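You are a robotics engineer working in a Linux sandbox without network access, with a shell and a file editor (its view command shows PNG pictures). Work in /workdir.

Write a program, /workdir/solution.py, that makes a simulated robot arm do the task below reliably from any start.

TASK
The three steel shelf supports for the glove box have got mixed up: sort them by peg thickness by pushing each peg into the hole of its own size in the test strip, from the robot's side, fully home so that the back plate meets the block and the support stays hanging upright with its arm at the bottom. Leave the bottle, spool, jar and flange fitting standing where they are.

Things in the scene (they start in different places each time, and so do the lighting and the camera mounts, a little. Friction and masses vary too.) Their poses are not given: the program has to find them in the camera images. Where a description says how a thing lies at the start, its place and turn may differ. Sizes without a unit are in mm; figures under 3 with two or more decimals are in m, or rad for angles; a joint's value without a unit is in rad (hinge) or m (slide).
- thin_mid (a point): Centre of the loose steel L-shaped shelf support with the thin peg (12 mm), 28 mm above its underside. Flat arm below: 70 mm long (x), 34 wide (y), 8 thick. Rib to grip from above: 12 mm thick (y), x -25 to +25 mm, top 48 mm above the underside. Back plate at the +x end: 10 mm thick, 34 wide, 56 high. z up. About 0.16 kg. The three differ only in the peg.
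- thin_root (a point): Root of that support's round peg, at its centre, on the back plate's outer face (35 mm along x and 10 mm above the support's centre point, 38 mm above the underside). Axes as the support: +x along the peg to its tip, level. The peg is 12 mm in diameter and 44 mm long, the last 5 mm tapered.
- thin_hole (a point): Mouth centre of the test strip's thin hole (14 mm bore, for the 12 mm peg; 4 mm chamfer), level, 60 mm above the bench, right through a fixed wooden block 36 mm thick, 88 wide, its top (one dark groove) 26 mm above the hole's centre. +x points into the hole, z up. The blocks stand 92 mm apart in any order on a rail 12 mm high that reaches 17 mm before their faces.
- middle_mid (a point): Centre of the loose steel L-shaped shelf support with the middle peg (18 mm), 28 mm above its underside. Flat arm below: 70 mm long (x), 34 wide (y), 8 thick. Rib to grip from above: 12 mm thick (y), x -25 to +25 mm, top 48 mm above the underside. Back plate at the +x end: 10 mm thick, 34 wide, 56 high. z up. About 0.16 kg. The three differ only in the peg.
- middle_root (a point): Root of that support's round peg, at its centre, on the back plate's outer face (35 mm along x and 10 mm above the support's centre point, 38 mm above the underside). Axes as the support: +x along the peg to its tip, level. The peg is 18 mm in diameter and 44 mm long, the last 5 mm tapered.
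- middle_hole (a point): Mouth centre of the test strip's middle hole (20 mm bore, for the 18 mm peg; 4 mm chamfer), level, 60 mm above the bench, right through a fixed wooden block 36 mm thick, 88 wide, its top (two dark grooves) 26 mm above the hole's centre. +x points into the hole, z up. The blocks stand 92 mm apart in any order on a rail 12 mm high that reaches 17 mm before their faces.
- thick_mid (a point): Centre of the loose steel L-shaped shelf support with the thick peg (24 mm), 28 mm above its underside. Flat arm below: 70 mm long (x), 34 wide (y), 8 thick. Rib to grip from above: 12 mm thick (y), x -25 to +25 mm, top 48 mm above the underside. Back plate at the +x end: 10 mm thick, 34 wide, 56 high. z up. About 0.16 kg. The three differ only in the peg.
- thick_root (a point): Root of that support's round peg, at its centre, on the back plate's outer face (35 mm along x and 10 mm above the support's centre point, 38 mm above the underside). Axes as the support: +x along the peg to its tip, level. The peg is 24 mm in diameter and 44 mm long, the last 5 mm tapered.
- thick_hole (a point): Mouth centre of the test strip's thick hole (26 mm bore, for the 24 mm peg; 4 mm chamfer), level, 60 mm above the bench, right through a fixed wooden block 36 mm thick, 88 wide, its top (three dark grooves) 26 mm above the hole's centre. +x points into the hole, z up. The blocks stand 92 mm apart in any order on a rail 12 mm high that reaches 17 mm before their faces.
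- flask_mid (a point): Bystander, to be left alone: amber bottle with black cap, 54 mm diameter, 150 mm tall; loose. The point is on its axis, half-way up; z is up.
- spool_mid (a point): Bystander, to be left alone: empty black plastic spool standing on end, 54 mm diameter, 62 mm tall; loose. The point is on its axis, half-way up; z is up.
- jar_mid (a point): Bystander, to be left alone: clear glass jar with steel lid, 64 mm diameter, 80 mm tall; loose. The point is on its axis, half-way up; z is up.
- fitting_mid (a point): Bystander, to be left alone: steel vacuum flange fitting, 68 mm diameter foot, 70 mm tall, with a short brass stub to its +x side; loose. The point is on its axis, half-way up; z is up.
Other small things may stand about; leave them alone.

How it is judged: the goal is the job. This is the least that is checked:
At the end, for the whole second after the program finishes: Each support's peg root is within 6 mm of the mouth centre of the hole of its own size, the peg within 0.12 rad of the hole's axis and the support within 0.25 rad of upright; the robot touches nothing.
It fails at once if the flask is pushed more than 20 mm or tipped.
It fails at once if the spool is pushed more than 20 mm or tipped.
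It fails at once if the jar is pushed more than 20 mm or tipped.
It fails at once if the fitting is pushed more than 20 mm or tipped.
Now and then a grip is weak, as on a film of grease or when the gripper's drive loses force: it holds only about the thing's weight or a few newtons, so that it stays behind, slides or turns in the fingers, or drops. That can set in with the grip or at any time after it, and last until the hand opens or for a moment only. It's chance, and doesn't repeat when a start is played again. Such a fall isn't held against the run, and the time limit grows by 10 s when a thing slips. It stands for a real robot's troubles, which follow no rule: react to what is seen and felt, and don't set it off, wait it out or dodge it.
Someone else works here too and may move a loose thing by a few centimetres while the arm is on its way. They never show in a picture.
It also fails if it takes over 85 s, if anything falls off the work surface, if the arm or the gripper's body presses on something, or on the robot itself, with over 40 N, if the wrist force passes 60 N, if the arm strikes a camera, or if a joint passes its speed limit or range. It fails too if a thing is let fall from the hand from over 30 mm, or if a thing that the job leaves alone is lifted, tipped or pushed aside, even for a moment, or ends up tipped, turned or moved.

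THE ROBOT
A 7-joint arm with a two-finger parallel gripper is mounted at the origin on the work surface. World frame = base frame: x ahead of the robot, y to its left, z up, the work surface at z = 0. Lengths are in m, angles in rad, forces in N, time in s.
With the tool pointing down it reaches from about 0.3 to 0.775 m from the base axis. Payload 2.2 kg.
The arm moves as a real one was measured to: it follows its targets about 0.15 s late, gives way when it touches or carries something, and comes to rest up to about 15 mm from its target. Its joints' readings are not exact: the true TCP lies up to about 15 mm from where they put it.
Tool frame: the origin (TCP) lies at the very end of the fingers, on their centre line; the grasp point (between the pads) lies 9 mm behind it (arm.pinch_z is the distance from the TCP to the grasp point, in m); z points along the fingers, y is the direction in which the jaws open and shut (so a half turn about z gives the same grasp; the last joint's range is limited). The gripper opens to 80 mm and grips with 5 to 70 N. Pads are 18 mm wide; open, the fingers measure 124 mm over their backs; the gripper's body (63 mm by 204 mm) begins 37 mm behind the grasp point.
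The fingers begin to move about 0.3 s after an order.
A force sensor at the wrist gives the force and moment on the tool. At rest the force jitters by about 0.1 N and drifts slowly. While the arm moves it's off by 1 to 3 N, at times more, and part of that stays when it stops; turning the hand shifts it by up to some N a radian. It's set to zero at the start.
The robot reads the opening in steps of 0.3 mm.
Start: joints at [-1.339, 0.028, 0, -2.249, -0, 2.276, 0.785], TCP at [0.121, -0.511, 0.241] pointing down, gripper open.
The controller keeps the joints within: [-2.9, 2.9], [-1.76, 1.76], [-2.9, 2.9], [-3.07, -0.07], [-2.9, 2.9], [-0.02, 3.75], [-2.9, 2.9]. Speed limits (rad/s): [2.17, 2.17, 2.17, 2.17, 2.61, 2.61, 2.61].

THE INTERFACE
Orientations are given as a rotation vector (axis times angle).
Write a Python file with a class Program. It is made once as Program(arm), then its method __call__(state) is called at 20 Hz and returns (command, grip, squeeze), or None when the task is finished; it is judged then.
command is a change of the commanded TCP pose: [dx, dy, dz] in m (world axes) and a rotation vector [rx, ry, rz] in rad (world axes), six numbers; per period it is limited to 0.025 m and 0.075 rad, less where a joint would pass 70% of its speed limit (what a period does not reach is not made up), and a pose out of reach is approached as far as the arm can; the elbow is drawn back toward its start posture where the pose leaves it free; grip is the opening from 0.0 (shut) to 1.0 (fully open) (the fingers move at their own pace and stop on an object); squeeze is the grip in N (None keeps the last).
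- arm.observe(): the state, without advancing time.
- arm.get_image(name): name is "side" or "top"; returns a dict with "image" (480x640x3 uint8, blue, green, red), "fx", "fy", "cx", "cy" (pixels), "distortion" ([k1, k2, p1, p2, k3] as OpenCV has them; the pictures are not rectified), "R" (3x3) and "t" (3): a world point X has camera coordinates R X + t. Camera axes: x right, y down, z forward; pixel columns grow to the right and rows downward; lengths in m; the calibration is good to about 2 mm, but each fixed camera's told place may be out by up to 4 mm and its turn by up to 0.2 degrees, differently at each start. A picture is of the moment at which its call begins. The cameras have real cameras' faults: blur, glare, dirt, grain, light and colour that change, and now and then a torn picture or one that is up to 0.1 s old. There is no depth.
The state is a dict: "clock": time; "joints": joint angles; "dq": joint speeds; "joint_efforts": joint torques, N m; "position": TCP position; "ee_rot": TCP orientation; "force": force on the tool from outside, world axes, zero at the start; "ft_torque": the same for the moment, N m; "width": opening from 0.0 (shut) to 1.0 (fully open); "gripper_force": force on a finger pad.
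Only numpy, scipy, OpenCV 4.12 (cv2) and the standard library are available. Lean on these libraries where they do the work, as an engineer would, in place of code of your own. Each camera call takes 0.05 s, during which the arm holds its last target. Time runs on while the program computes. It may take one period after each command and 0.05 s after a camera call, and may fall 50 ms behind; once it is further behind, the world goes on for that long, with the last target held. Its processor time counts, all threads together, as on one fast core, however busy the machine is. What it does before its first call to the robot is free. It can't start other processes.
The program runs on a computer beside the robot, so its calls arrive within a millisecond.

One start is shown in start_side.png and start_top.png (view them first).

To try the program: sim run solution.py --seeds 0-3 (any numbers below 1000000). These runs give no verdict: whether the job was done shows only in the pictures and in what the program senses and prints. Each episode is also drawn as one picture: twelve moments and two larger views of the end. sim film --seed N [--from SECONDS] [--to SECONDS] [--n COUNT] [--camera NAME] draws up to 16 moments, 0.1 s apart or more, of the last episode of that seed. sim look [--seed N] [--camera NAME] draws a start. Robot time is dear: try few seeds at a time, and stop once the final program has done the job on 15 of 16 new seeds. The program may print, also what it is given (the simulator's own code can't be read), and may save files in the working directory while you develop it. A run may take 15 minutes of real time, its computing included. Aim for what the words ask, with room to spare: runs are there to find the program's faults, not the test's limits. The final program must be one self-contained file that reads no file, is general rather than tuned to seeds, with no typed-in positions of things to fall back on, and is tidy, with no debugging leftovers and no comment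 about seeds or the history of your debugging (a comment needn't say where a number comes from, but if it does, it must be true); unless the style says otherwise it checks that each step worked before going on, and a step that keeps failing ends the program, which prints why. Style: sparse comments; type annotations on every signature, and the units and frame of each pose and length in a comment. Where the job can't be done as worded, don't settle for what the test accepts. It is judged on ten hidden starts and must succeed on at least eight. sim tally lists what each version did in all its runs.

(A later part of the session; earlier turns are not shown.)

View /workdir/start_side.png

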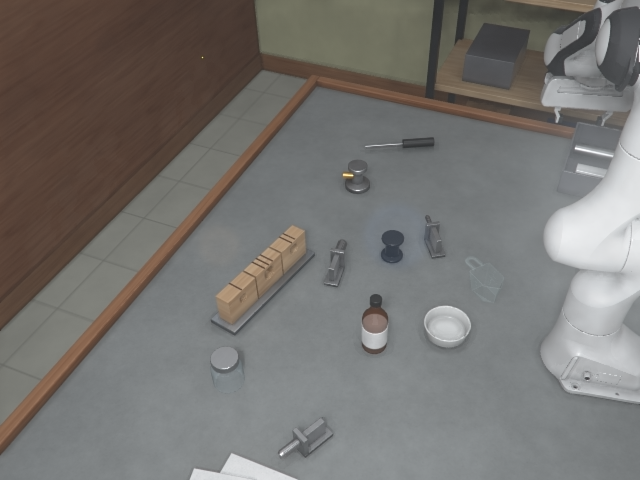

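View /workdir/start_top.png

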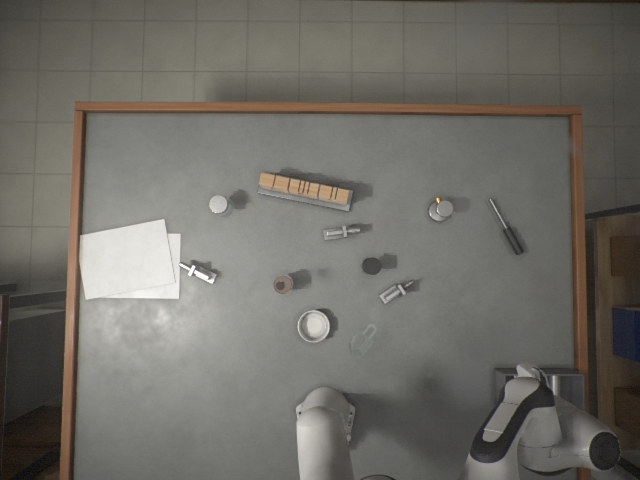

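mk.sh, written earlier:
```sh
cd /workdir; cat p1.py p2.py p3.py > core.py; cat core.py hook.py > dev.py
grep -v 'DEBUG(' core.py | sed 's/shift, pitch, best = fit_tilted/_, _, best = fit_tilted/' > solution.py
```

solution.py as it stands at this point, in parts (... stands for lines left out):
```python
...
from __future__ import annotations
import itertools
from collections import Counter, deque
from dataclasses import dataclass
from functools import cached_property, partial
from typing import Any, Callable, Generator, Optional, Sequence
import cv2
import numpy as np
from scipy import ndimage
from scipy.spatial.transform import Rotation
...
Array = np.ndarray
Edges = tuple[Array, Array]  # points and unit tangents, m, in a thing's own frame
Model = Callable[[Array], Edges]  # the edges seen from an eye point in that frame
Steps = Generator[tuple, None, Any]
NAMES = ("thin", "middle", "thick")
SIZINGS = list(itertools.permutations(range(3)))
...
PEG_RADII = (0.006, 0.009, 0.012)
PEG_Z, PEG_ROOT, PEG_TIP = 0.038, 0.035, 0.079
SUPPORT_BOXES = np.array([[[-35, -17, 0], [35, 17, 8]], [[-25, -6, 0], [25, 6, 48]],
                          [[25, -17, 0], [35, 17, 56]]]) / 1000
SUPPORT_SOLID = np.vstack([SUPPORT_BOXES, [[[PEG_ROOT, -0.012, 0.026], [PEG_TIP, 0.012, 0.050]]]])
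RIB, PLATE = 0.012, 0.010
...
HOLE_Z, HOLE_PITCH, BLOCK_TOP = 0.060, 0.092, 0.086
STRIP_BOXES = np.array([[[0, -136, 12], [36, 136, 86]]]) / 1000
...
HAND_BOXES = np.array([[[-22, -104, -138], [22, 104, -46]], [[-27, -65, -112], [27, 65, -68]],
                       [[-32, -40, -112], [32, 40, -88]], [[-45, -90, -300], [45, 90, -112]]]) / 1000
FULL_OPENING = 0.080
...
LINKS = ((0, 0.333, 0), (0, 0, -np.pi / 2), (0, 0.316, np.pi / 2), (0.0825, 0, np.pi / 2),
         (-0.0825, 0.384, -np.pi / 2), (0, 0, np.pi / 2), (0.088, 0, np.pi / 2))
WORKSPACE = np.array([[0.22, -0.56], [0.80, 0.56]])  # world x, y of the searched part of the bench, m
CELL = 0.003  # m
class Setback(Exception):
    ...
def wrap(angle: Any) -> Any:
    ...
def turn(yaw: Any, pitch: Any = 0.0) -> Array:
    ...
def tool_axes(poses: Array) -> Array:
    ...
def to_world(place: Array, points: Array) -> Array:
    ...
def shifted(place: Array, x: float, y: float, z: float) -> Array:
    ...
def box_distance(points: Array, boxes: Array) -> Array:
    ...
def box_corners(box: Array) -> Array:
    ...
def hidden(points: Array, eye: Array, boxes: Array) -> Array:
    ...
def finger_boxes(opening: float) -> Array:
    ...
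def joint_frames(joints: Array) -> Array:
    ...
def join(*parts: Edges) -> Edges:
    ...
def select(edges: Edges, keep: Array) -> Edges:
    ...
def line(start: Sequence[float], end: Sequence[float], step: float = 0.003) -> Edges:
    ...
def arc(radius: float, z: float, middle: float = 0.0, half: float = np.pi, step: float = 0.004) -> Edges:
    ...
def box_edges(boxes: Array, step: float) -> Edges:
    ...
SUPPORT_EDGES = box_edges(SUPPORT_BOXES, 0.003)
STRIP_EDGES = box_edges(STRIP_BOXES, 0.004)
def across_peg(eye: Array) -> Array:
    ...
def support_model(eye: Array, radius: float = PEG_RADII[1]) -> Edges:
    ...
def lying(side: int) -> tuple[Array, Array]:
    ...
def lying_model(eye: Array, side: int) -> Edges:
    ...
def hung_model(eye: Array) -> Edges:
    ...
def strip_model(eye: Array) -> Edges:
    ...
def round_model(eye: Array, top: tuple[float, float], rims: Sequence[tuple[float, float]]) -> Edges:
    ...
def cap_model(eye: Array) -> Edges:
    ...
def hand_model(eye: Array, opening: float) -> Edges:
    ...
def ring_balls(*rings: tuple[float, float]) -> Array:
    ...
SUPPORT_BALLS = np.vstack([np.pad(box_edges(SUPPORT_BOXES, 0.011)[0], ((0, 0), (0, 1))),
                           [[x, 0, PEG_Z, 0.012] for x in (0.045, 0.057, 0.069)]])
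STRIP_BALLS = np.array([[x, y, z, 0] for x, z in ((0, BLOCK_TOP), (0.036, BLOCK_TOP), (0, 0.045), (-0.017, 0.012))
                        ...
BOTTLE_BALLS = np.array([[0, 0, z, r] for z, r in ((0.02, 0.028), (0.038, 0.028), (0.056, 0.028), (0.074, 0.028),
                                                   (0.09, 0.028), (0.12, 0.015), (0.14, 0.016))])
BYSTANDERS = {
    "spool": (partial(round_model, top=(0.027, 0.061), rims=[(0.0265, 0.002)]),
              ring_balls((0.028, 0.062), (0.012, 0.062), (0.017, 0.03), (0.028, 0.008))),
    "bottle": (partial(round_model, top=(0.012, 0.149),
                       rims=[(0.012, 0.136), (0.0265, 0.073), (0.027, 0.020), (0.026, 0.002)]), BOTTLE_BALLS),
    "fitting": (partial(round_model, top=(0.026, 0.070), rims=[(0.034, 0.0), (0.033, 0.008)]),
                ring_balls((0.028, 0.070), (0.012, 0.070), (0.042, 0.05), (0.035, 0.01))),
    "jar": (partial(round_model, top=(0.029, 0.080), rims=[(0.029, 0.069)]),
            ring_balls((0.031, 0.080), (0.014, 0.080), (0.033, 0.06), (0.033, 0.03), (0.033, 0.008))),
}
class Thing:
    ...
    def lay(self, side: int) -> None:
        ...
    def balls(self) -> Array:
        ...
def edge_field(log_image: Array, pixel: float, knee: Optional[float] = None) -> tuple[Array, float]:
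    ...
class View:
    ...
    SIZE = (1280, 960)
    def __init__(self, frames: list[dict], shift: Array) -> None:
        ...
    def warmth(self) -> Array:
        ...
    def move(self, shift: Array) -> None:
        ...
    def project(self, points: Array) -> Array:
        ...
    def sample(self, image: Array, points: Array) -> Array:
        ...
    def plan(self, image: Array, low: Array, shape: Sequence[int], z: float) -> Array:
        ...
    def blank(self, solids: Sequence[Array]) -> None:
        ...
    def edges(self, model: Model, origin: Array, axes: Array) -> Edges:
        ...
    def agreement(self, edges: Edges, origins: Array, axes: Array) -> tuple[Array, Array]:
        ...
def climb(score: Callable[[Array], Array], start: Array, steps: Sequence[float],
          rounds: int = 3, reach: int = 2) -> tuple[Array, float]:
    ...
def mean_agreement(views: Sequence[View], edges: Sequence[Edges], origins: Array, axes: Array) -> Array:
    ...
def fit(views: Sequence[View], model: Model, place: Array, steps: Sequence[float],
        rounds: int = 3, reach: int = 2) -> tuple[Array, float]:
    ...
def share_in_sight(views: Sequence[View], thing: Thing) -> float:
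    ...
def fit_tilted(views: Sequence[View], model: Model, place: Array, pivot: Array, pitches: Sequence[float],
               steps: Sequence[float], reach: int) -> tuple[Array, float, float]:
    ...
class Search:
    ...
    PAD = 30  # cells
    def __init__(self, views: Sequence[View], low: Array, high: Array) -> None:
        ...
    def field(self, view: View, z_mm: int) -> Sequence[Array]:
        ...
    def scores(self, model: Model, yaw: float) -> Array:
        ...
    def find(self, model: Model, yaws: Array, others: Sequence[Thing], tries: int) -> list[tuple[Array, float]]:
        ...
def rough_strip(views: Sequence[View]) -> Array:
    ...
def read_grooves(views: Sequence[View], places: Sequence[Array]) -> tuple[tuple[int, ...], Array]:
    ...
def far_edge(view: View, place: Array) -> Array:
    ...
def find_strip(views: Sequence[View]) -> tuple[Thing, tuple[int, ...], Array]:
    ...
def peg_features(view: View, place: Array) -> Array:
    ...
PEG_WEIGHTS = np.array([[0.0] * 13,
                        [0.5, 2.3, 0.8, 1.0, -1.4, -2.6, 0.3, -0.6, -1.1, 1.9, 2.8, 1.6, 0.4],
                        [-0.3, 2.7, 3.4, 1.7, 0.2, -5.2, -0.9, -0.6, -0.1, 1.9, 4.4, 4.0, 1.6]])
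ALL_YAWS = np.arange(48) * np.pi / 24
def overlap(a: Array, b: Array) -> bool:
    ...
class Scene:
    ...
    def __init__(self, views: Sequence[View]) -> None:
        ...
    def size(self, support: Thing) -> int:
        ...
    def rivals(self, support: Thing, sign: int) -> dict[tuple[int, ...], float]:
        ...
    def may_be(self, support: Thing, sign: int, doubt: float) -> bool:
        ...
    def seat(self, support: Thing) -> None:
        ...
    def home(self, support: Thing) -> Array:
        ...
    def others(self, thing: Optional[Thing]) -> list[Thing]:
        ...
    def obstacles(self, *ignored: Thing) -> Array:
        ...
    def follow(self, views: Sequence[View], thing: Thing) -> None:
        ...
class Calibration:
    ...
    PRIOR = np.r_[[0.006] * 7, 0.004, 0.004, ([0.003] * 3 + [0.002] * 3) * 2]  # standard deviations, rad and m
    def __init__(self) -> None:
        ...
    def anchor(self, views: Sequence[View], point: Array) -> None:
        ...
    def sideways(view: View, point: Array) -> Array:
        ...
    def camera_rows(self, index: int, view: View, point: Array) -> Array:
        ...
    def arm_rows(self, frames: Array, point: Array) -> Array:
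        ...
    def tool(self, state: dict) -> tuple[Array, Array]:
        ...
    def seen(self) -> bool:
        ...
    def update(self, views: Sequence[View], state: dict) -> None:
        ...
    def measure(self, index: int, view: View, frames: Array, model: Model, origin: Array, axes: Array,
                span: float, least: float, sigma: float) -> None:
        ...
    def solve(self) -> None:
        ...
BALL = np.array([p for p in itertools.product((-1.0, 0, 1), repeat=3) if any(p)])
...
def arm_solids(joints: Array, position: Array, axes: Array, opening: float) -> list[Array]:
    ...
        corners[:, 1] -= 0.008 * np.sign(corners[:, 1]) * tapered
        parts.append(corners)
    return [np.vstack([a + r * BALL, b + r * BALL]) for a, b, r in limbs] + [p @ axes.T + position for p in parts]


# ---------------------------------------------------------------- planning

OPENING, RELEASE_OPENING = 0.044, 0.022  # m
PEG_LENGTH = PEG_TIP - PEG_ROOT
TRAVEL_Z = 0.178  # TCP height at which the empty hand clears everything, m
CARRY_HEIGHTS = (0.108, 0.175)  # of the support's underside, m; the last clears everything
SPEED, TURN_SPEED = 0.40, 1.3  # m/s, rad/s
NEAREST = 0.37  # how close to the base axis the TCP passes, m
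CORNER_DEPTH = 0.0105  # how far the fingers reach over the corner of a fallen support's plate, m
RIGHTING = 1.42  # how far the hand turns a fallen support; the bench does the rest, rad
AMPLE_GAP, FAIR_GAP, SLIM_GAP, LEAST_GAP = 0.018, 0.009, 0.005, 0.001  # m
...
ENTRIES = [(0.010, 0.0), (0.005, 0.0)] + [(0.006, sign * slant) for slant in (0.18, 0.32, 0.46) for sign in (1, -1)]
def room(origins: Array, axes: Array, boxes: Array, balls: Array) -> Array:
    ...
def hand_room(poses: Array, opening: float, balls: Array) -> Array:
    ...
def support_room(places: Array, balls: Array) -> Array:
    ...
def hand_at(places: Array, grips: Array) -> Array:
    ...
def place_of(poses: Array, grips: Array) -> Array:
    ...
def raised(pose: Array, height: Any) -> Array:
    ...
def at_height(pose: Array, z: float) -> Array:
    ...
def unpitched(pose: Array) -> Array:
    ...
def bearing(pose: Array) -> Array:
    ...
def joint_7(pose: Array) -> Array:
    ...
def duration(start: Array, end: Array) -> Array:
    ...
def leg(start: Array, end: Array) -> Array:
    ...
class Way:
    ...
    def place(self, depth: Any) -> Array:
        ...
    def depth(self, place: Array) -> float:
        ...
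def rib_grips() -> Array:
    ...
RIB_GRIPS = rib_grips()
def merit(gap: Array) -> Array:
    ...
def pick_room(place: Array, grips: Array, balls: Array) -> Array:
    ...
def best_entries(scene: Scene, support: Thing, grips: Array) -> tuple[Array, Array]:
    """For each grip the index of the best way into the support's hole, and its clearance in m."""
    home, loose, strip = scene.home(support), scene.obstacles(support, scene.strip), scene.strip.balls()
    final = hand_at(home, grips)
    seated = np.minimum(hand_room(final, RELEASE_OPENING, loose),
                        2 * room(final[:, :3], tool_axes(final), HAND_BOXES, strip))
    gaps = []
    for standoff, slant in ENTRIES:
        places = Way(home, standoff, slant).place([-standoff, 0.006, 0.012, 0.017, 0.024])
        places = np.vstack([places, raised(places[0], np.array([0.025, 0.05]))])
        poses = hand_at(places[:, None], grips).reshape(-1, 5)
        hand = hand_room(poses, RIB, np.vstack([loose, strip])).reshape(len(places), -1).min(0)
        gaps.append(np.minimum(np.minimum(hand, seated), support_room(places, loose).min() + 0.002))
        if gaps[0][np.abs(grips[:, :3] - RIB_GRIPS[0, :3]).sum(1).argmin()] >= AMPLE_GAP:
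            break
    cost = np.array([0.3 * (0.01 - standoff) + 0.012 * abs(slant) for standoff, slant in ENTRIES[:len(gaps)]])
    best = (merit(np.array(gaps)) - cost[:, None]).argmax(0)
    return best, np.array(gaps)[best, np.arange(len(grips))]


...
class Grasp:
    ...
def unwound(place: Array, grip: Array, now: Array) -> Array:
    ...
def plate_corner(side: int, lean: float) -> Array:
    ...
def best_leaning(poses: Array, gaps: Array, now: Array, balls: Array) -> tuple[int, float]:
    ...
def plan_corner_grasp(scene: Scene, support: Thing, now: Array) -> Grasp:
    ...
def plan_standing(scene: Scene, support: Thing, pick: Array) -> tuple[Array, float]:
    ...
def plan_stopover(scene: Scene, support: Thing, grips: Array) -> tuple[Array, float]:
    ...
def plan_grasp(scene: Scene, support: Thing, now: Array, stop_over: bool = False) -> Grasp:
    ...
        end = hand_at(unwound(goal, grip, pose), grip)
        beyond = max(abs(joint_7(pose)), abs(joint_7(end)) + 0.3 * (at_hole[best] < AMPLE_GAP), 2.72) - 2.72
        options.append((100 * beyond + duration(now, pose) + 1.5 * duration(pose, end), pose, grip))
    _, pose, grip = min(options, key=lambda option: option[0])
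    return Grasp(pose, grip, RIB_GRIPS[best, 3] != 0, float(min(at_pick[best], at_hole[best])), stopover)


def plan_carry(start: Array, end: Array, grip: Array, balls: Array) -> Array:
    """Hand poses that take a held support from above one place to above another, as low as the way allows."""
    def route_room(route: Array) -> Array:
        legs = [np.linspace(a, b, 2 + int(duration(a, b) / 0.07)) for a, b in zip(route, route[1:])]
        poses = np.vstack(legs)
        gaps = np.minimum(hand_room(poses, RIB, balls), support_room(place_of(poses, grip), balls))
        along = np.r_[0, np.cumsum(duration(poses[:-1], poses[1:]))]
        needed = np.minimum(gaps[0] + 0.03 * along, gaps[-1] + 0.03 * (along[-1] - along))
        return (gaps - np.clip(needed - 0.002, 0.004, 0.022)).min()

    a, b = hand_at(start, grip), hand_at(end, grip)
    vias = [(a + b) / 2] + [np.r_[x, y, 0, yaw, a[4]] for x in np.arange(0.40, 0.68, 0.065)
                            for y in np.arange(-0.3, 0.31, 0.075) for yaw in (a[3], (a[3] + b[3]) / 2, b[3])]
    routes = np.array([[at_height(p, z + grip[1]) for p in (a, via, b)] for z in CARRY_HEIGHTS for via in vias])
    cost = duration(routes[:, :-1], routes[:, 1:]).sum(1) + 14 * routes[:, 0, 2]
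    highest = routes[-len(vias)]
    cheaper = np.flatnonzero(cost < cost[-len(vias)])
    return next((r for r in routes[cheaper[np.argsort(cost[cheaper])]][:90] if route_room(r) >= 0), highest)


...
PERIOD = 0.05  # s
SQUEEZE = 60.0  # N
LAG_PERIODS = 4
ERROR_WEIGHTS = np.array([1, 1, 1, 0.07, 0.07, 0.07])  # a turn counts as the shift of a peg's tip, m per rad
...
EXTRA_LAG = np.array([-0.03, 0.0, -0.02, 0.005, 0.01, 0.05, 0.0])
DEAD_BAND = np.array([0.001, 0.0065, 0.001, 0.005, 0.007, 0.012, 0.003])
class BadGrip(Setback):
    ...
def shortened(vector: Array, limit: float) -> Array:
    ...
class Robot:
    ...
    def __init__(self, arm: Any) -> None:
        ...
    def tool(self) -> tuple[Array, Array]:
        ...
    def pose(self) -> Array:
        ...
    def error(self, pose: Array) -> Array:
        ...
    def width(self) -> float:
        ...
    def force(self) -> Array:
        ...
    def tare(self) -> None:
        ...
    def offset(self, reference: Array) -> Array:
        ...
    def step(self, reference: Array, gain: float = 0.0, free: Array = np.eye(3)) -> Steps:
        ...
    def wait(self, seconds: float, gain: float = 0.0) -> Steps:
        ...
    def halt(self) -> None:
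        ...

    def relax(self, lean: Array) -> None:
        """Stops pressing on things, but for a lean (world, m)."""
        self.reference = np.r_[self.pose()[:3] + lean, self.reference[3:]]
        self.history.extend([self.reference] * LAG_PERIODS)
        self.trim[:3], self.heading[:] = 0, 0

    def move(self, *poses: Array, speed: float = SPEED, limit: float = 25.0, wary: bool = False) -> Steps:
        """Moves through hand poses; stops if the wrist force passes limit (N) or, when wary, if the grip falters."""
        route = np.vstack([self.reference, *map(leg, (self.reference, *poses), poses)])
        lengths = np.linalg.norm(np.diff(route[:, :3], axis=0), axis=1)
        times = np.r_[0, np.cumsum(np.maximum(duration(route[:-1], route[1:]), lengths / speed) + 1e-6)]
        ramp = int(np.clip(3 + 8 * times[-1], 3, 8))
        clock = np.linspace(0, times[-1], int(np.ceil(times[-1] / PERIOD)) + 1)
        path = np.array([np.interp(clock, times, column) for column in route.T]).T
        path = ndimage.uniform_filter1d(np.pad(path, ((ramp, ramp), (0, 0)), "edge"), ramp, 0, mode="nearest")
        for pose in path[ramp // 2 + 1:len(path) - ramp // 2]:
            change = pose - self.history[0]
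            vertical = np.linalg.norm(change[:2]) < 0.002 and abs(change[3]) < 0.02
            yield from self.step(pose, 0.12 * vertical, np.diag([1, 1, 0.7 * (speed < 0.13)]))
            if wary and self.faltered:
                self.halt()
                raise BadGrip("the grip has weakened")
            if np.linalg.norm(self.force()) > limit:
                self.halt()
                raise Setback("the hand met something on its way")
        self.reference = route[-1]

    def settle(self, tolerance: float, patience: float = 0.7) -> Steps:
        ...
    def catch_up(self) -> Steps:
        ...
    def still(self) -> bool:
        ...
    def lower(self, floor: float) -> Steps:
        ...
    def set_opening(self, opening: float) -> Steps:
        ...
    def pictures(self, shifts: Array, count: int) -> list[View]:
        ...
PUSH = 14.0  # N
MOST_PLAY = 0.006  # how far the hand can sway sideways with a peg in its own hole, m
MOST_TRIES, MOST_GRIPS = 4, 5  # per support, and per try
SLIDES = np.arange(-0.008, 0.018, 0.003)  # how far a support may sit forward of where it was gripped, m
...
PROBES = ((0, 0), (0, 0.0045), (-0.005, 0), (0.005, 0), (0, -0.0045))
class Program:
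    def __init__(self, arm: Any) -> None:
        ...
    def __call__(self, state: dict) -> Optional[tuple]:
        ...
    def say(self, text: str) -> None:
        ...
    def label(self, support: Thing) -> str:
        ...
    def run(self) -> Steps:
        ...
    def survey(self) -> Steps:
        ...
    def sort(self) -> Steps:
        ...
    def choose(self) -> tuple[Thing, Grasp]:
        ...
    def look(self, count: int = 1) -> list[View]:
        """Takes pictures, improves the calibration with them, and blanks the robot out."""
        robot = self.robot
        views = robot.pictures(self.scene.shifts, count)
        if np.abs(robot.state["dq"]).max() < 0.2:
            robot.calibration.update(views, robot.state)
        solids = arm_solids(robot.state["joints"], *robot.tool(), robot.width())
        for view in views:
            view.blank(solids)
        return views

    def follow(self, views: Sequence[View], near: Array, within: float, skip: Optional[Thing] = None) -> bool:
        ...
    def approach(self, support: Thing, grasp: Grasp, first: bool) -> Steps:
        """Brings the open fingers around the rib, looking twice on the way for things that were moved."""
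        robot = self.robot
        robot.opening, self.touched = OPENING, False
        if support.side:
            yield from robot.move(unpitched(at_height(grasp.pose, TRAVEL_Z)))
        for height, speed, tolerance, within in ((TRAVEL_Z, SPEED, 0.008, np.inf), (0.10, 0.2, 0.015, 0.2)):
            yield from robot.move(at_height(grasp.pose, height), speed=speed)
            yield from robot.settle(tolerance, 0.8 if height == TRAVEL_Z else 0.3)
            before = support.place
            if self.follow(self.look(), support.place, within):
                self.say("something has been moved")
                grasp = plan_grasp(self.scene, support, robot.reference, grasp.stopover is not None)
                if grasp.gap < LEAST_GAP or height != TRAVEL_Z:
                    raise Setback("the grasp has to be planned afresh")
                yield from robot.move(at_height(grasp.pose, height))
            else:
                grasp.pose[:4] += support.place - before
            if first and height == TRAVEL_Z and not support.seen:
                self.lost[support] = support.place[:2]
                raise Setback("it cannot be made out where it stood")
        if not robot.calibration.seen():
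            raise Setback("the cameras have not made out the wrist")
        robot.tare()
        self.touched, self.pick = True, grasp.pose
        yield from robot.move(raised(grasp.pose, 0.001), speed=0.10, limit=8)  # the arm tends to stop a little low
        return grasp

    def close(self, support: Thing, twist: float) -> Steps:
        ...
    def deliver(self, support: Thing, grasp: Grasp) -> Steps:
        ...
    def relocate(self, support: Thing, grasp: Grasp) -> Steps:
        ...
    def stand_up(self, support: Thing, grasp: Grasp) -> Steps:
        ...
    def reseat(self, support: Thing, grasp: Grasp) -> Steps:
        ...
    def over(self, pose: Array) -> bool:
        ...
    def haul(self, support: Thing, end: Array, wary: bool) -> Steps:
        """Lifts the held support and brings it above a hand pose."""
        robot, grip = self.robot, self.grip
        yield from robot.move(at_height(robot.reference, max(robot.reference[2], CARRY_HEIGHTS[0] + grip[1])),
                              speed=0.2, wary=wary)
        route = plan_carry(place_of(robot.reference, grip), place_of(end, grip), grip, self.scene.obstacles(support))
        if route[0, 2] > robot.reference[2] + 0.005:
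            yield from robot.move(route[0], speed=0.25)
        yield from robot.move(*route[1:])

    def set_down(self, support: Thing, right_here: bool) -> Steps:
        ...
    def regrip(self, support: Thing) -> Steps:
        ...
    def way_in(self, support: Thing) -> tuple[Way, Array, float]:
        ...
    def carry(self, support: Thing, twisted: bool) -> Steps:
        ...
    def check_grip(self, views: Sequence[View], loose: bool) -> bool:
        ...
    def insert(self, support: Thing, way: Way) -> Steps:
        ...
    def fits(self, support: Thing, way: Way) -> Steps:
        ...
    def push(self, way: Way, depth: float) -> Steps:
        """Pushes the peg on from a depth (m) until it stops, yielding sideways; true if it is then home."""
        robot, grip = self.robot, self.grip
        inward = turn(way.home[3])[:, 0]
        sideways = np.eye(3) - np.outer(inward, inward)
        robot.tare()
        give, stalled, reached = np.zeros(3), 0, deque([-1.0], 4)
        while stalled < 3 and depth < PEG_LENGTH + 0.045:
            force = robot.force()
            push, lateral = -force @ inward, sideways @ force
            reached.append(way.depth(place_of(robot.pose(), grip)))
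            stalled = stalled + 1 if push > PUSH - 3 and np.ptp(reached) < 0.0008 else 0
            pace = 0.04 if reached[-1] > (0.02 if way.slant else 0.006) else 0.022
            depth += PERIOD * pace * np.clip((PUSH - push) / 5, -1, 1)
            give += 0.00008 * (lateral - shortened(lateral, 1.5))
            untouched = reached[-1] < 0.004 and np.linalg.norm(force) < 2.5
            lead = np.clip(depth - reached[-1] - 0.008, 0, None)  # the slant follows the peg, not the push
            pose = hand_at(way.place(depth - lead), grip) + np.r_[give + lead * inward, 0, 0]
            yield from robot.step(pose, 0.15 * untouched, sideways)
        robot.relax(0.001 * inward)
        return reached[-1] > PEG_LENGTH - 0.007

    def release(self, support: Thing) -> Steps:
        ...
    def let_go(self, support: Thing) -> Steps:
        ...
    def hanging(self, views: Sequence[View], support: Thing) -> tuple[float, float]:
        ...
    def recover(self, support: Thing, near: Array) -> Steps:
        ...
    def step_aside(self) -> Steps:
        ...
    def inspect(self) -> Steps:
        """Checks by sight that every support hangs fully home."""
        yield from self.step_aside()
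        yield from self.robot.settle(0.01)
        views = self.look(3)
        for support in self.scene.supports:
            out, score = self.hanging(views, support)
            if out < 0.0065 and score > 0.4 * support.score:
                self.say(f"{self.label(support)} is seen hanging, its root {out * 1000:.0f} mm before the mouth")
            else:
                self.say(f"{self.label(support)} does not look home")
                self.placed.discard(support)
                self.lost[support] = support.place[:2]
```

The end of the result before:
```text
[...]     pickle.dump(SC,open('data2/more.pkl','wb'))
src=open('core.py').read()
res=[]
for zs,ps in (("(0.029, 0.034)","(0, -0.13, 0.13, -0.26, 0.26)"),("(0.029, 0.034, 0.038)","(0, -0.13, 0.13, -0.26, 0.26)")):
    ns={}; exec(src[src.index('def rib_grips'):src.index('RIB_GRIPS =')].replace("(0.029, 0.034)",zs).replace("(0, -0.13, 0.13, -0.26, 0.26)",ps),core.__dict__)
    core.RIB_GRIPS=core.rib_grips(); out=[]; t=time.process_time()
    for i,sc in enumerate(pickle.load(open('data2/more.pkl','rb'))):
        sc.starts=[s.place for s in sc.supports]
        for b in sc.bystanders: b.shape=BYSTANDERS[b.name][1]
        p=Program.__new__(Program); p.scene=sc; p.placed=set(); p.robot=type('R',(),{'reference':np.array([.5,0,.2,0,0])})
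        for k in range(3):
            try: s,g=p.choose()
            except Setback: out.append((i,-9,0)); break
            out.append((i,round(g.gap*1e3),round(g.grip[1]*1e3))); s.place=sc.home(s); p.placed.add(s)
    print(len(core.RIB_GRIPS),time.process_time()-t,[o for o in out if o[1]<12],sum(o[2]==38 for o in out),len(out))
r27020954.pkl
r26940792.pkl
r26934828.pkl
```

```bash
cd /workdir && cp solution.py old/solution_C.py && python3 - <<'E'
s=open('p2.py').read()
s=s.replace('''    seated = np.minimum(hand_room(final, RELEASE_OPENING, loose),
                        2 * room(final[:, :3], tool_axes(final), HAND_BOXES, strip))
''','''    seated = np.minimum(hand_room(final, RELEASE_OPENING, loose),
                        2 * room(final[:, :3], tool_axes(final), HAND_BOXES, strip))
    overhang = support_room(at_height(home, 0.0)[None], loose)[0]  # a support underneath is better taken away first
    seated = np.minimum(seated, max(overhang, SLIM_GAP))
''')
s=s.replace('''def plan_carry(''','''def loaded_room(poses: Array, grip: Array, balls: Array) -> Array:
    return np.minimum(hand_room(poses, RIB, balls), support_room(place_of(poses, grip), balls))


def plan_lift(pose: Array, grip: Array, balls: Array) -> tuple[Array, float]:
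    """The hand pose to lift a held support from, aside if something is near or above, and the lift's clearance in m."""
    def lift_room(foot: Array) -> float:
        return loaded_room(raised(foot, np.arange(0, 0.09, 0.008)), grip, balls).min()

    start = raised(pose, 0.003)
    gap, least = lift_room(start), min(loaded_room(start[None], grip, balls)[0] - 0.001, FAIR_GAP)
    options = [(merit(gap), pose, gap)]
    for length, yaw in itertools.product((0.012, 0.022, 0.034) if gap < FAIR_GAP else (), np.arange(8) * np.pi / 4):
        foot = start + [length * np.cos(yaw), length * np.sin(yaw), 0, 0, 0]
        if loaded_room(np.linspace(start, foot, 5), grip, balls).min() >= least:
            gap = lift_room(foot)
            options.append((merit(gap) - 0.005 - 0.2 * length, foot, gap))
    return max(options, key=lambda option: option[0])[1:]


def plan_carry(''')
s=s.replace("gaps = np.minimum(hand_room(poses, RIB, balls), support_room(place_of(poses, grip), balls))","gaps = loaded_room(poses, grip, balls)")
open('p2.py','w').write(s)
s=open('p3.py').read()
s=s.replace('''        robot, grip = self.robot, self.grip
        yield from robot.move(at_height(robot.reference, max(robot.reference[2], CARRY_HEIGHTS[0] + grip[1])),
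                              speed=0.2, wary=wary)
        route = plan_carry(place_of(robot.reference, grip), place_of(end, grip), grip, self.scene.obstacles(support))
''','''        robot, grip, balls = self.robot, self.grip, self.scene.obstacles(support)
        foot, gap = plan_lift(robot.reference, grip, balls)
        DEBUG(self, f"  lift {(foot - robot.reference)*1e3} gap {gap*1e3:.0f}")
        if foot[2] > robot.reference[2]:
            yield from robot.move(at_height(robot.reference, foot[2]), foot, speed=0.05, limit=12)
            yield from robot.settle(0.003, 0.4)
        yield from robot.move(at_height(foot, max(foot[2], CARRY_HEIGHTS[0] + grip[1])),
                              speed=0.2 if gap > 0.012 else 0.1, wary=wary)
        route = plan_carry(place_of(robot.reference, grip), place_of(end, grip), grip, balls)
''')
s=s.replace('''    def move(self, *poses''','''    def unload(self, free: Array) -> Steps:
        """Gives way to the wrist force within the projection free, so that the hand stays put when it opens."""
        for tick in range(20):
            force = free @ self.force()
            if tick >= 4 and np.linalg.norm(force) < 2.5:
                return
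            self.trim[:3] += 0.0002 * (force - shortened(force, 1.0))
            yield from self.step(self.reference)

    def move(self, *poses''')
s=s.replace('''        robot = self.robot
        self.scene.seat(support)
        self.placed.add(support)
        yield from robot.set_opening(RELEASE_OPENING)
        back = robot.reference - np.r_[0.008 * turn(support.place[3])[:, 0], 0, 0]
''','''        robot = self.robot
        self.scene.seat(support)
        self.placed.add(support)
        inward = turn(support.place[3])[:, 0]
        yield from robot.unload(np.eye(3) - np.outer(inward, inward))
        DEBUG(self, f"  unloaded {robot.force()} trim {robot.trim[:3]*1e3}")
        back = robot.reference - np.r_[0.008 * inward, 0, 0]
        gap = hand_room(raised(back, np.arange(0, 0.1, 0.02)), WIDE_RELEASE, self.scene.obstacles(support)).min()
        yield from robot.set_opening(WIDE_RELEASE if gap > SLIM_GAP else RELEASE_OPENING)
''')
s=s.replace("out < 0.0065 and","out < 0.0055 and")
open('p3.py','w').write(s)
s=open('p2.py').read()
s=s.replace("OPENING, RELEASE_OPENING = 0.044, 0.022  # m","OPENING, WIDE_RELEASE, RELEASE_OPENING = 0.044, 0.032, 0.022  # m")
open('p2.py','w').write(s)
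E
sh mk.sh; awk 'length>120' solution.py; mv runs/* old/; sim run dev.py --seeds 119,124 | grep -v drawn
```

```text
seed 119: ran (81.89 s, 7.54 s of it while the program computed)
  peaks (forces smoothed over 0.04 s; joint_speed as a share of its limit): {'wrist_N': 16.41, 'joint_speed': 0.46}; upsets: ['thin_support was moved 27 mm at 2.3 s']
  printed:
      0.2 s: strip [ 587.5  -28.4    0.  -142.9] holes (0, 1, 2) margin 2.9 0:[ 496.5 -204.5    0.  5991.4] 2:[ 524.   125.     0.  1942.6] 1:[ 444.   398.5    0.  1479.9]
      0.2 s: pick 0 gap 21 grip [ 7. 29.  0.  0.] twist 0.00
      3.4 s: the thin support: it cannot be made out where it stood
      4.8 s:   sides [(0, 0.16), (1, 0.14), (-1, 0.14)]
      4.8 s:   found [ 651.   -45.5    0.  4590.6] 0.16 was 0.31; hung 31.0 0.04
      7.8 s:   sides [(0, 0.52), (1, 0.15), (-1, 0.14)]
      7.8 s:   found [ 467.5 -212.     0.  5981.4] 0.52 was 0.31; hung 28.0 0.09
      7.8 s: pick 0 gap 22 grip [ 7. 29.  0.  0.] twist 0.00
     11.4 s: something has been moved
     15.4 s:   gripped [ 8.  29.4 -1.9  0. ] w 11.4 F 60
     15.4 s:   lift [0. 0. 0. 0. 0.] gap 26
     17.3 s:   held 0.36 level 0.36 4.0 best 0.36 [ 4.5  0.  -3. ] 0.00
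     19.4 s:   insert 0.006 -0.18
     21.9 s:   reached 42.4 off [ 0.   0.  -0.5] give [-0.  -0.1  1.7] F [-14.9   2.1   5.1]
     22.3 s:   unloaded [-4.2  0.4  2.3] trim [-0.  -0.2  5.2]
     23.9 s: the thin support is home
     23.9 s: pick 1 gap 19 grip [ 7. 29.  0.  0.] twist 0.00
     26.5 s: something has been moved
     31.2 s:   gripped [ 7.7 29.9 -1.8  0. ] w 11.4 F 60
     31.2 s:   lift [0. 0. 0. 0. 0.] gap 50
     34.6 s:   held 0.21 level 0.21 3.4 best 0.21 [ 3.   0.  -1.5] 0.00
     36.7 s:   insert 0.01 0.0
     38.2 s:   reached 1.5 off [-0.2 -1.6  0.8] give [-0.1 -0.5  2.8] F [-12.2   0.8   5.4]
     39.2 s: the middle support: the peg missed the hole; gripping anew
     41.5 s:   gripped [ 8.2 29.6 -3.9  0. ] w 11.4 F 60
     42.5 s:   held 0.27 level 0.27 2.2 best 0.27 [ 3.  0. -3.] 0.00
     44.1 s:   insert 0.01 0.0
     45.6 s:   reached 1.5 off [-0.1 -0.7  1.3] give [-0.  -0.2  2.4] F [-12.2   1.3   4.6]
     46.6 s:   held 0.27 level 0.27 2.8 best 0.27 [ 3.  0. -3.] 0.00
     47.7 s:   insert 0.01 0.0
     49.2 s:   reached 1.5 off [-0.1 -0.5 -2.9] give [0.  0.  1.2] F [-11.9   1.8   4.1]
     50.2 s:   held 0.26 level 0.25 2.8 best 0.25 [ 3.  0. -3.] 0.00
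     50.2 s: the peg is too thick for that hole; taking it for the thick support
     50.2 s:   lift [0. 0. 0. 0. 0.] gap 10
     52.9 s:   held 0.26 level 0.26 2.8 best 0.25 [ 3.  0. -3.] 0.00
     55.1 s:   insert 0.006 0.18
     57.7 s:   reached 43.0 off [-0.2 -1.5  0.3] give [-0.  -0.   2.6] F [-14.7   1.9   5.2]
     58.1 s:   unloaded [-3.9  0.1  2.2] trim [-0.  -0.2  5.4]
     59.7 s: the thick support is home
     59.7 s: pick 1 gap 15 grip [-7. 29.  0.  0.] twist 0.00
     65.8 s:   gripped [-7.8 28.5  5.9  0. ] w 11.4 F 59
     65.8 s:   lift [24. 24.  3.  0.  0.] gap 19
     71.1 s:   held 0.17 level 0.17 1.0 best 0.16 [ 1.5  0.  -1.5] 0.00
     73.2 s:   insert 0.01 0.0
     75.8 s:   reached 44.3 off [-0.1 -0.5  0.2] give [-0.  -0.3  2.1] F [-14.8   2.2   5.8]
     76.2 s:   unloaded [-4.4  0.4  2.1] trim [-0.1 -0.4  6.6]
     77.8 s: the middle support is home
     79.5 s:   the thin support score 0.31 was 0.31
     79.5 s: the thin support is seen hanging, its root 2 mm before the mouth
     79.5 s:   the middle support score 0.33 was 0.29
     79.5 s: the middle support is seen hanging, its root 2 mm before the mouth
     79.5 s:   the thick support score 0.32 was 0.28
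     79.5 s: the thick support is seen hanging, its root 3 mm before the mouth
     79.5 s: all three supports hang in their holes
    /workdir/runs/r28208566.pkl weak [] [ 4.9  3.1  1.3 -5.1 -0.6  2.8  0.  -0.1  5.9] dq [26.  28.3 32.7 28.7  9.7 21.  46.2]
seed 124: ran (55.46 s, 2.96 s of it while the program computed)
  peaks (forces smoothed over 0.04 s; joint_speed as a share of its limit): {'wrist_N': 16.6, 'joint_speed': 0.65}
  printed:
      0.2 s: strip [667.   51.9   0.   98.8] holes (1, 2, 0) margin 3.7 0:[ 539.5  201.5    0.  4914.2] 2:[ 518.     2.     0.  3181.6] 1:[ 370.5 -374.     0.  1057.2]
      0.2 s: pick 0 gap 16 grip [  -7.   29. -130.    0.] twist -0.15
      8.4 s:   gripped [  -7.2   30.7 -130.4    0. ] w 11.4 F 60
      8.4 s:   lift [0. 0. 0. 0. 0.] gap 15
     11.8 s:   held 0.31 level 0.30 1.6 best 0.31 [ 1.5  0.  -3. ] 0.00
     13.7 s:   insert 0.01 0.0
     16.6 s:   reached 43.6 off [ 0.3 -2.7  0.1] give [-0.6  6.3  1.9] F [-14.4   3.9   4.8]
     17.3 s:   unloaded [0.2 2.5 0.4] trim [-1.2 12.1  4. ]
     18.9 s: the thin support is home
     18.9 s: pick 1 gap 25 grip [ 7. 29.  0.  0.] twist 0.00
     25.1 s:   gripped [ 7.5 29.2 -8.2  0. ] w 11.4 F 60
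     25.1 s:   lift [0. 0. 0. 0. 0.] gap 50
     28.3 s:   held 0.35 level 0.35 -1.4 best 0.35 [-1.5  0.  -1.5] 0.00
     29.7 s:   insert 0.01 0.0
     32.4 s:   reached 45.7 off [ 0.1 -1.4  1.3] give [-0.7  6.6  3.4] F [-14.9   3.3   4.7]
     33.1 s:   unloaded [-3.9  1.7  0.4] trim [-1.1 11.1  5.8]
     34.6 s: the middle support is home
     34.6 s: pick 2 gap 17 grip [  -7.    29.     0.  3141.6] twist 0.00
     39.7 s:   gripped [  -8.4   28.8    1.2 3141.6] w 11.4 F 60
     39.7 s:   lift [0. 0. 0. 0. 0.] gap 16
     44.3 s:   held 0.24 level 0.25 0.4 best 0.24 [ 0.  0. -3.] 0.00
     46.1 s:   insert 0.01 0.0
     48.7 s:   reached 43.9 off [ 0.1 -1.4  0.8] give [-0.5  4.6  2. ] F [-15.3   2.4   4. ]
     49.4 s:   unloaded [-4.9  1.7  0.7] trim [-0.9  8.9  4.5]
     50.9 s: the thick support is home
     53.4 s:   the thin support score 0.43 was 0.41
     53.4 s: the thin support is seen hanging, its root 2 mm before the mouth
     53.4 s:   the thick support score 0.48 was 0.38
     53.4 s: the thick support is seen hanging, its root 3 mm before the mouth
     53.4 s:   the middle support score 0.50 was 0.35
     53.4 s: the middle support is seen hanging, its root 2 mm before the mouth
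     53.4 s: all three supports hang in their holes
    /workdir/runs/r28121407.pkl weak [] [ 2.9  6.4  3.8 -3.6  0.1 -0.1 -0.2  1.8  1.6] dq [63.6 54.7 61.8 53.5 53.2 21.  64.9]
2 run
```

```bash
cd /workdir && ls; ls old | wc -l; ls data data2 | head -120; grep -l -i "logist\|minimize" *.py
```

```bash
cd /workdir && ls -t pics | head -4; sim tally | tail -30
```

```text
a1.py
a2.py
cap.py
cap2.py
capt.py
common.py
core.py
core_old.py
data
data2
dev.py
devcapt.py
devdrop.py
devshort.py
devstop.py
devswap.py
drop.py
exp1.py
exp2.py
h1.py
h2.py
h3.py
h4.py
h5.py
h6.py
hook.py
id.py
mk.sh
old
p1.py
p2.py
p3.py
pics
prof.py
rec.py
rl.py
runs
s1.py
s10.py
s11.py
s12.py
s13.py
s2.py
s3.py
s4.py
s5.py
s6.py
s7.py
s8.py
s9.py
short.py
solution.py
start_side.png
start_top.png
stop.py
swap.py
t1.py
t10.py
t11.py
t12.py
t13.py
t2.py
t3.py
t4.py
t5.py
t6.py
t7.py
t8.py
t9.py
v1.py
v2.py
v3.py
v4.py
v5.py
v6.py
v7.py
vis.py
74
data:
M.pkl
all.pkl
cap_1799218509377192572.pkl
cap_1799218528348481249.pkl
cap_1799218530175422127.pkl
cap_1799218530430983203.pkl
cap_1799218531298333169.pkl
cap_1799218539210383290.pkl
cap_1799218540765777563.pkl
cap_1799218541896177302.pkl
cap_1799218542533095138.pkl
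cap_1799218549700989300.pkl
cap_1799218552857994175.pkl
cap_1799218553725529262.pkl
cap_1799218554174639250.pkl
cap_1799218558997110637.pkl
cap_1799218562196232410.pkl
cap_1799218562860451830.pkl
cap_1799219288899421101.pkl
cap_1799219289187630569.pkl
cap_1799219289939962872.pkl
cap_1799219290046389501.pkl
cap_1799219303389274600.pkl
cap_1799219303851198938.pkl
cap_1799219304384106076.pkl
cap_1799219304829699537.pkl
cap_1799219318850553049.pkl
cap_1799219319420667631.pkl
cap_1799219319565553604.pkl
cap_1799219320485733906.pkl
cap_1799219332757529649.pkl
cap_1799219333502982313.pkl
cap_1799219333702857762.pkl
cap_1799219335474329568.pkl
cap_1799219347506868577.pkl
cap_1799219348856399914.pkl
cap_1799219349952825514.pkl
cap_1799219351983548183.pkl
cap_1799219364118245132.pkl
cap_1799219364172120220.pkl
cap_1799219365544797942.pkl
cap_1799219366670864755.pkl
e1_1799218827262087680.pkl
e1_1799218828622028019.pkl
fs.pkl
h0.pkl
h1.pkl
h2.pkl
h3.pkl
lab.pkl
lab_true.pkl
pc.pkl
pr.pkl
scenes.pkl

data2:
cap_1799225667121473368.pkl
cap_1799225673944770286.pkl
cap_1799225680862776399.pkl
more.pkl
sc105.pkl
core.py
core_old.py
dev.py
devcapt.py
devdrop.py
devshort.py
devstop.py
devswap.py
p1.py
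solution.py
t10.py
```

```text
film_154_124.png
film_154_119.png
a.png
film_152_124.png
versions 1-19: 115 runs
version 20, dev.py: 2 runs, on seeds 105,108; peak wrist force 19 N, highest fall 0 mm, largest shift of a thing to be left alone 0 mm
version 21, devcapt.py: 2 runs, on seeds 12,108; peak wrist force 19 N, highest fall 0 mm, largest shift of a thing to be left alone 0 mm
version 22, dev.py: 3 runs, on seeds 8,41,108; peak wrist force 17 N, highest fall 0 mm, largest shift of a thing to be left alone 0 mm
version 23, solution.py: 8 runs, on seeds 110-117; peak wrist force 22 N, highest fall 2 mm, largest shift of a thing to be left alone 0 mm
version 24, devstop.py: 1 runs, on seeds 117; peak wrist force 22 N, highest fall 0 mm, largest shift of a thing to be left alone 0 mm
version 25, devswap.py: 2 runs, on seeds 12,26; peak wrist force 18 N, highest fall 1 mm, largest shift of a thing to be left alone 0 mm
version 26, dev.py: 3 runs, on seeds 110,116-117; peak wrist force 18 N, highest fall 1 mm, largest shift of a thing to be left alone 0 mm
version 27, devswap.py: 4 runs, on seeds 12,23,26,45; peak wrist force 18 N, highest fall 1 mm, largest shift of a thing to be left alone 0 mm
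version 28, dev.py: 1 runs, on seeds 116; peak wrist force 16 N, highest fall 0 mm, largest shift of a thing to be left alone 0 mm
version 29, solution.py: 8 runs, on seeds 118-125; peak wrist force 22 N, highest fall 8 mm, largest shift of a thing to be left alone 0 mm
version 30, dev.py: 3 runs, on seeds 119-120,124; peak wrist force 23 N, highest fall 9 mm, largest shift of a thing to be left alone 0 mm
version 31, dev.py: 2 runs, on seeds 119,124; peak wrist force 17 N, highest fall 1 mm, largest shift of a thing to be left alone 0 mm
The program as it stands hasn't run.
```

```bash
cd /workdir && cat t10.py; cat cap2.py; ls old | head -80 | tr '\n' ' '; python3 - <<'E'
import pickle
for f in ('data/lab_true.pkl','data/all.pkl','data/fs.pkl'):
    try:
        d=pickle.load(open(f,'rb')); print(f,type(d),len(d), str(d[0] if not isinstance(d,dict) else list(d)[:5])[:300])
    except Exception as e: print(f,e)
E
```

View /workdir/pics/film_154_119.png

```text
from t1 import *
import os
np.set_printoptions(precision=2)
ALL=pickle.load(open('data/all.pkl','rb'));LAB=[list(l) for l in pickle.load(open('data/lab.pkl','rb'))]
for i,(a,b) in {2:(0,1),12:(0,1),14:(1,2),39:(0,1)}.items(): LAB[i][a],LAB[i][b]=LAB[i][b],LAB[i][a]
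if not os.path.exists('data/pc.pkl'):
  PC=[]
  for i in range(40):
    d=load(i)
    for fr in (slice(0,3),slice(2,5)):
      views,strip,order,sh=locate_strip({n:d[n][fr] for n in ('top','side')});pr=[]
      for j in LAB[i]:
        pv=[]
        for v in views:
          own=max((fit([v],support_model(r),ALL[i][3][j],[.0007,.0007,.012],3) for r in (.009,)),key=lambda a:a[1])[0]
          own=(own+ALL[i][3][j])/2
          o,R=np.r_[own[:2],0],rot_z(own[2]); eye=(v.eye-o)@R
          ac=np.array([0,PEG_Z-eye[2],eye[1]]);ac/=np.linalg.norm(ac)
          P=np.array([[x,0,PEG_Z] for x in np.arange(25,95)/1e3])[:,None]+np.arange(-24,25)[None,:,None]*ac/1e3
          back=np.array([(hidden(P[:,k]-50*(eye-P[:,k])*0,2*P[:,k]-eye,SUPPORT_BOXES)) for k in range(49)]).T if 0 else None
          pts=P.reshape(-1,3); m=(hidden(pts,eye,SUPPORT_BOXES)|hidden(pts,2*P[35,24]-eye,SUPPORT_BOXES)).reshape(P.shape[:2])
          pv.append((v.sample(v.log,P@R.T+o),np.log(v.sample(v.colour,P@R.T+o)+20.),hidden(P[:,24],eye,SUPPORT_BOXES),m,eye))
        pr.append(pv)
      PC.append(pr)
  pickle.dump(PC,open('data/pc.pkl','wb'));pickle.dump(LAB,open('data/lab_true.pkl','wb'))
PC=pickle.load(open('data/pc.pkl','rb'))
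def bands(f,e): 
    f=(f[24:]+f[24::-1])/2; return np.array([f[a:a+3].mean() for a in e])
def feat(a,col,hid,m,eye,c):
    rows=np.arange(17,50); rows=rows[~hid[rows]]
    if len(rows)<5: rows=np.arange(45,50)
    g=np.gradient(ndimage.uniform_filter1d(a,7,0),axis=1)
    f=(g/(np.abs(g)+c))[rows].mean(0); sg=np.sign(np.arange(49)-24)
    gx=np.gradient(a,axis=0); mag=np.hypot(gx,np.gradient(a,axis=1)); mm=(mag/(mag+c))[rows].mean(0)
    tip=np.abs(gx[47:58]).max(0); tip=tip/(tip+2*c)
    r=np.arange(max(rows[0],30),50) if rows[0]<45 else rows
    p=np.median(col[r],0); bg=np.median(col[58:68],0)
    d1=np.linalg.norm(p-np.where(sg[:,None]<0,p[5:8].mean(0),p[41:44].mean(0)),axis=1); d2=np.linalg.norm(p-bg,axis=1); d=np.minimum(d1,d2); d=d/(d+8*c)
    ch=p-p.mean(1,keepdims=True); dc=np.linalg.norm(ch-(bg-bg.mean(1,keepdims=True)).mean(0),axis=1); dc=dc/(dc+.02)
    return dict(abs=bands(abs(f),(6,9,12,15)),sgn=bands(f*sg,(3,6,9,12,15)),mag=bands(mm,(6,9,12,15)),tip=bands(tip,(3,6,9,12)),d=bands(d,(4,7,10,13)),dc=bands(dc,(4,7,10,13)))
perms=np.array(list(itertools.permutations(range(3))))
def train(X,lam):
    n=X.shape[-1]; Z=np.stack([np.concatenate([X[:,p[1]]+X[:,p[2]],X[:,p[2]]],1) for p in perms],1); Z=Z-Z[:,:1]
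    def L(w):
        s=Z@w; e=np.exp(s-s.max(1,keepdims=True));P=e/e.sum(1,keepdims=True)
        return -np.log(P[:,0]).sum()+lam*w@w,(P[...,None]*Z).sum((0,1))+2*lam*w
    return optimize.minimize(L,np.zeros(2*n),jac=True,method='L-BFGS-B').x,Z
if __name__=='__main__':
 for c in (.004,.01,.025):
  FT=[[[feat(*v,c) for v in pv] for pv in pr] for pr in PC]
  for keys in (['abs','sgn'],['mag','sgn'],['d'],['sgn','d'],['sgn','tip'],['abs','sgn','d'],['abs','sgn','tip'],['abs','sgn','dc'],['abs','sgn','d','tip','dc']):
    X=np.array([[sum(np.hstack([v[k] for k in keys]) for v in pv) for pv in pr] for pr in FT])
    w,Z=train(X,.1); M=[]
    for i in range(40):
        w,_=train(np.delete(X,[2*i,2*i+1],0),.1); M+=list(-(Z[2*i:2*i+2,1:]@w).max(1))
    print(c,keys,np.sort(M)[:8],np.argsort(M)[:4]//2,np.median(M).round(1))
import pickle, time, os, numpy as np
class Program:
    def __init__(s, arm):
        s.arm=arm
    def __call__(s, st):
        d={'side':[], 'top':[], 'st':st}
        for i in range(5):
            for n in ('side','top'):
                d[n].append(s.arm.get_image(n))
        pickle.dump(d,open('/workdir/data2/cap_%d.pkl'%time.time_ns(),'wb'))
        return None
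cap_1799224748996913377.pkl r21012363.pkl r21016323.pkl r21255454.pkl r21255693.pkl r21255747.pkl r21256939.pkl r21396425.pkl r21470107.pkl r21494840.pkl r21504906.pkl r22049644.pkl r22060570.pkl r22078311.pkl r22080619.pkl r22571140.pkl r22598407.pkl r22621751.pkl r22640496.pkl r22870450.pkl r22873192.pkl r22873893.pkl r22901449.pkl r23074654.pkl r23076962.pkl r23105901.pkl r23170090.pkl r23181367.pkl r23343912.pkl r23349745.pkl r23354295.pkl r23369822.pkl r23461535.pkl r23463553.pkl r23525082.pkl r23528690.pkl r23536693.pkl r23545910.pkl r23770884.pkl r23776750.pkl r23789508.pkl r23794575.pkl r23919949.pkl r23944171.pkl r23956520.pkl r23959029.pkl r24000466.pkl r24143197.pkl r24146712.pkl r24317390.pkl r24317671.pkl r24934247.pkl r24952474.pkl r25104330.pkl r25113029.pkl r25274011.pkl r25286037.pkl r25290978.pkl r25752489.pkl r25994372.pkl r26021068.pkl r26115958.pkl r26143162.pkl r26185120.pkl r26253700.pkl r26254118.pkl r26256739.pkl r26257704.pkl r26379666.pkl r26934828.pkl r26940792.pkl r27020954.pkl solution_C.py solution_before_standup.py data/lab_true.pkl <class 'list'> 40 [2, 0, 1]
data/all.pkl <class 'list'> 40 (array([ 0.66872622,  0.09049488, -0.19229775]), (1, 0, 2), {'spool': array([0.4201  , 0.107395, 0.      ]), 'bottle': array([ 0.436495, -0.155   ,  0.      ]), 'fitting': array([0.646, 0.337, 0.   ]), 'jar': array([ 0.616 , -0.3461,  0.    ])}, [array([ 0.5479    , -0.250395  ,  3.60719143]), array
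data/fs.pkl <class 'numpy.ndarray'> 40 [[[0.76582485 0.68960536 0.8374568  0.8486103  0.813462   0.6365253
   0.29887044 0.4925066  0.5972235  0.5667374  0.41783637 0.2933468
   0.21925996 0.1243125  0.09371784 0.12179656 0.20588773 0.35062334
   0.39483613 0.44723052 0.43688536 0.40683383 0.356615   0.31002933
   0.27027142]
  [0.879121
```

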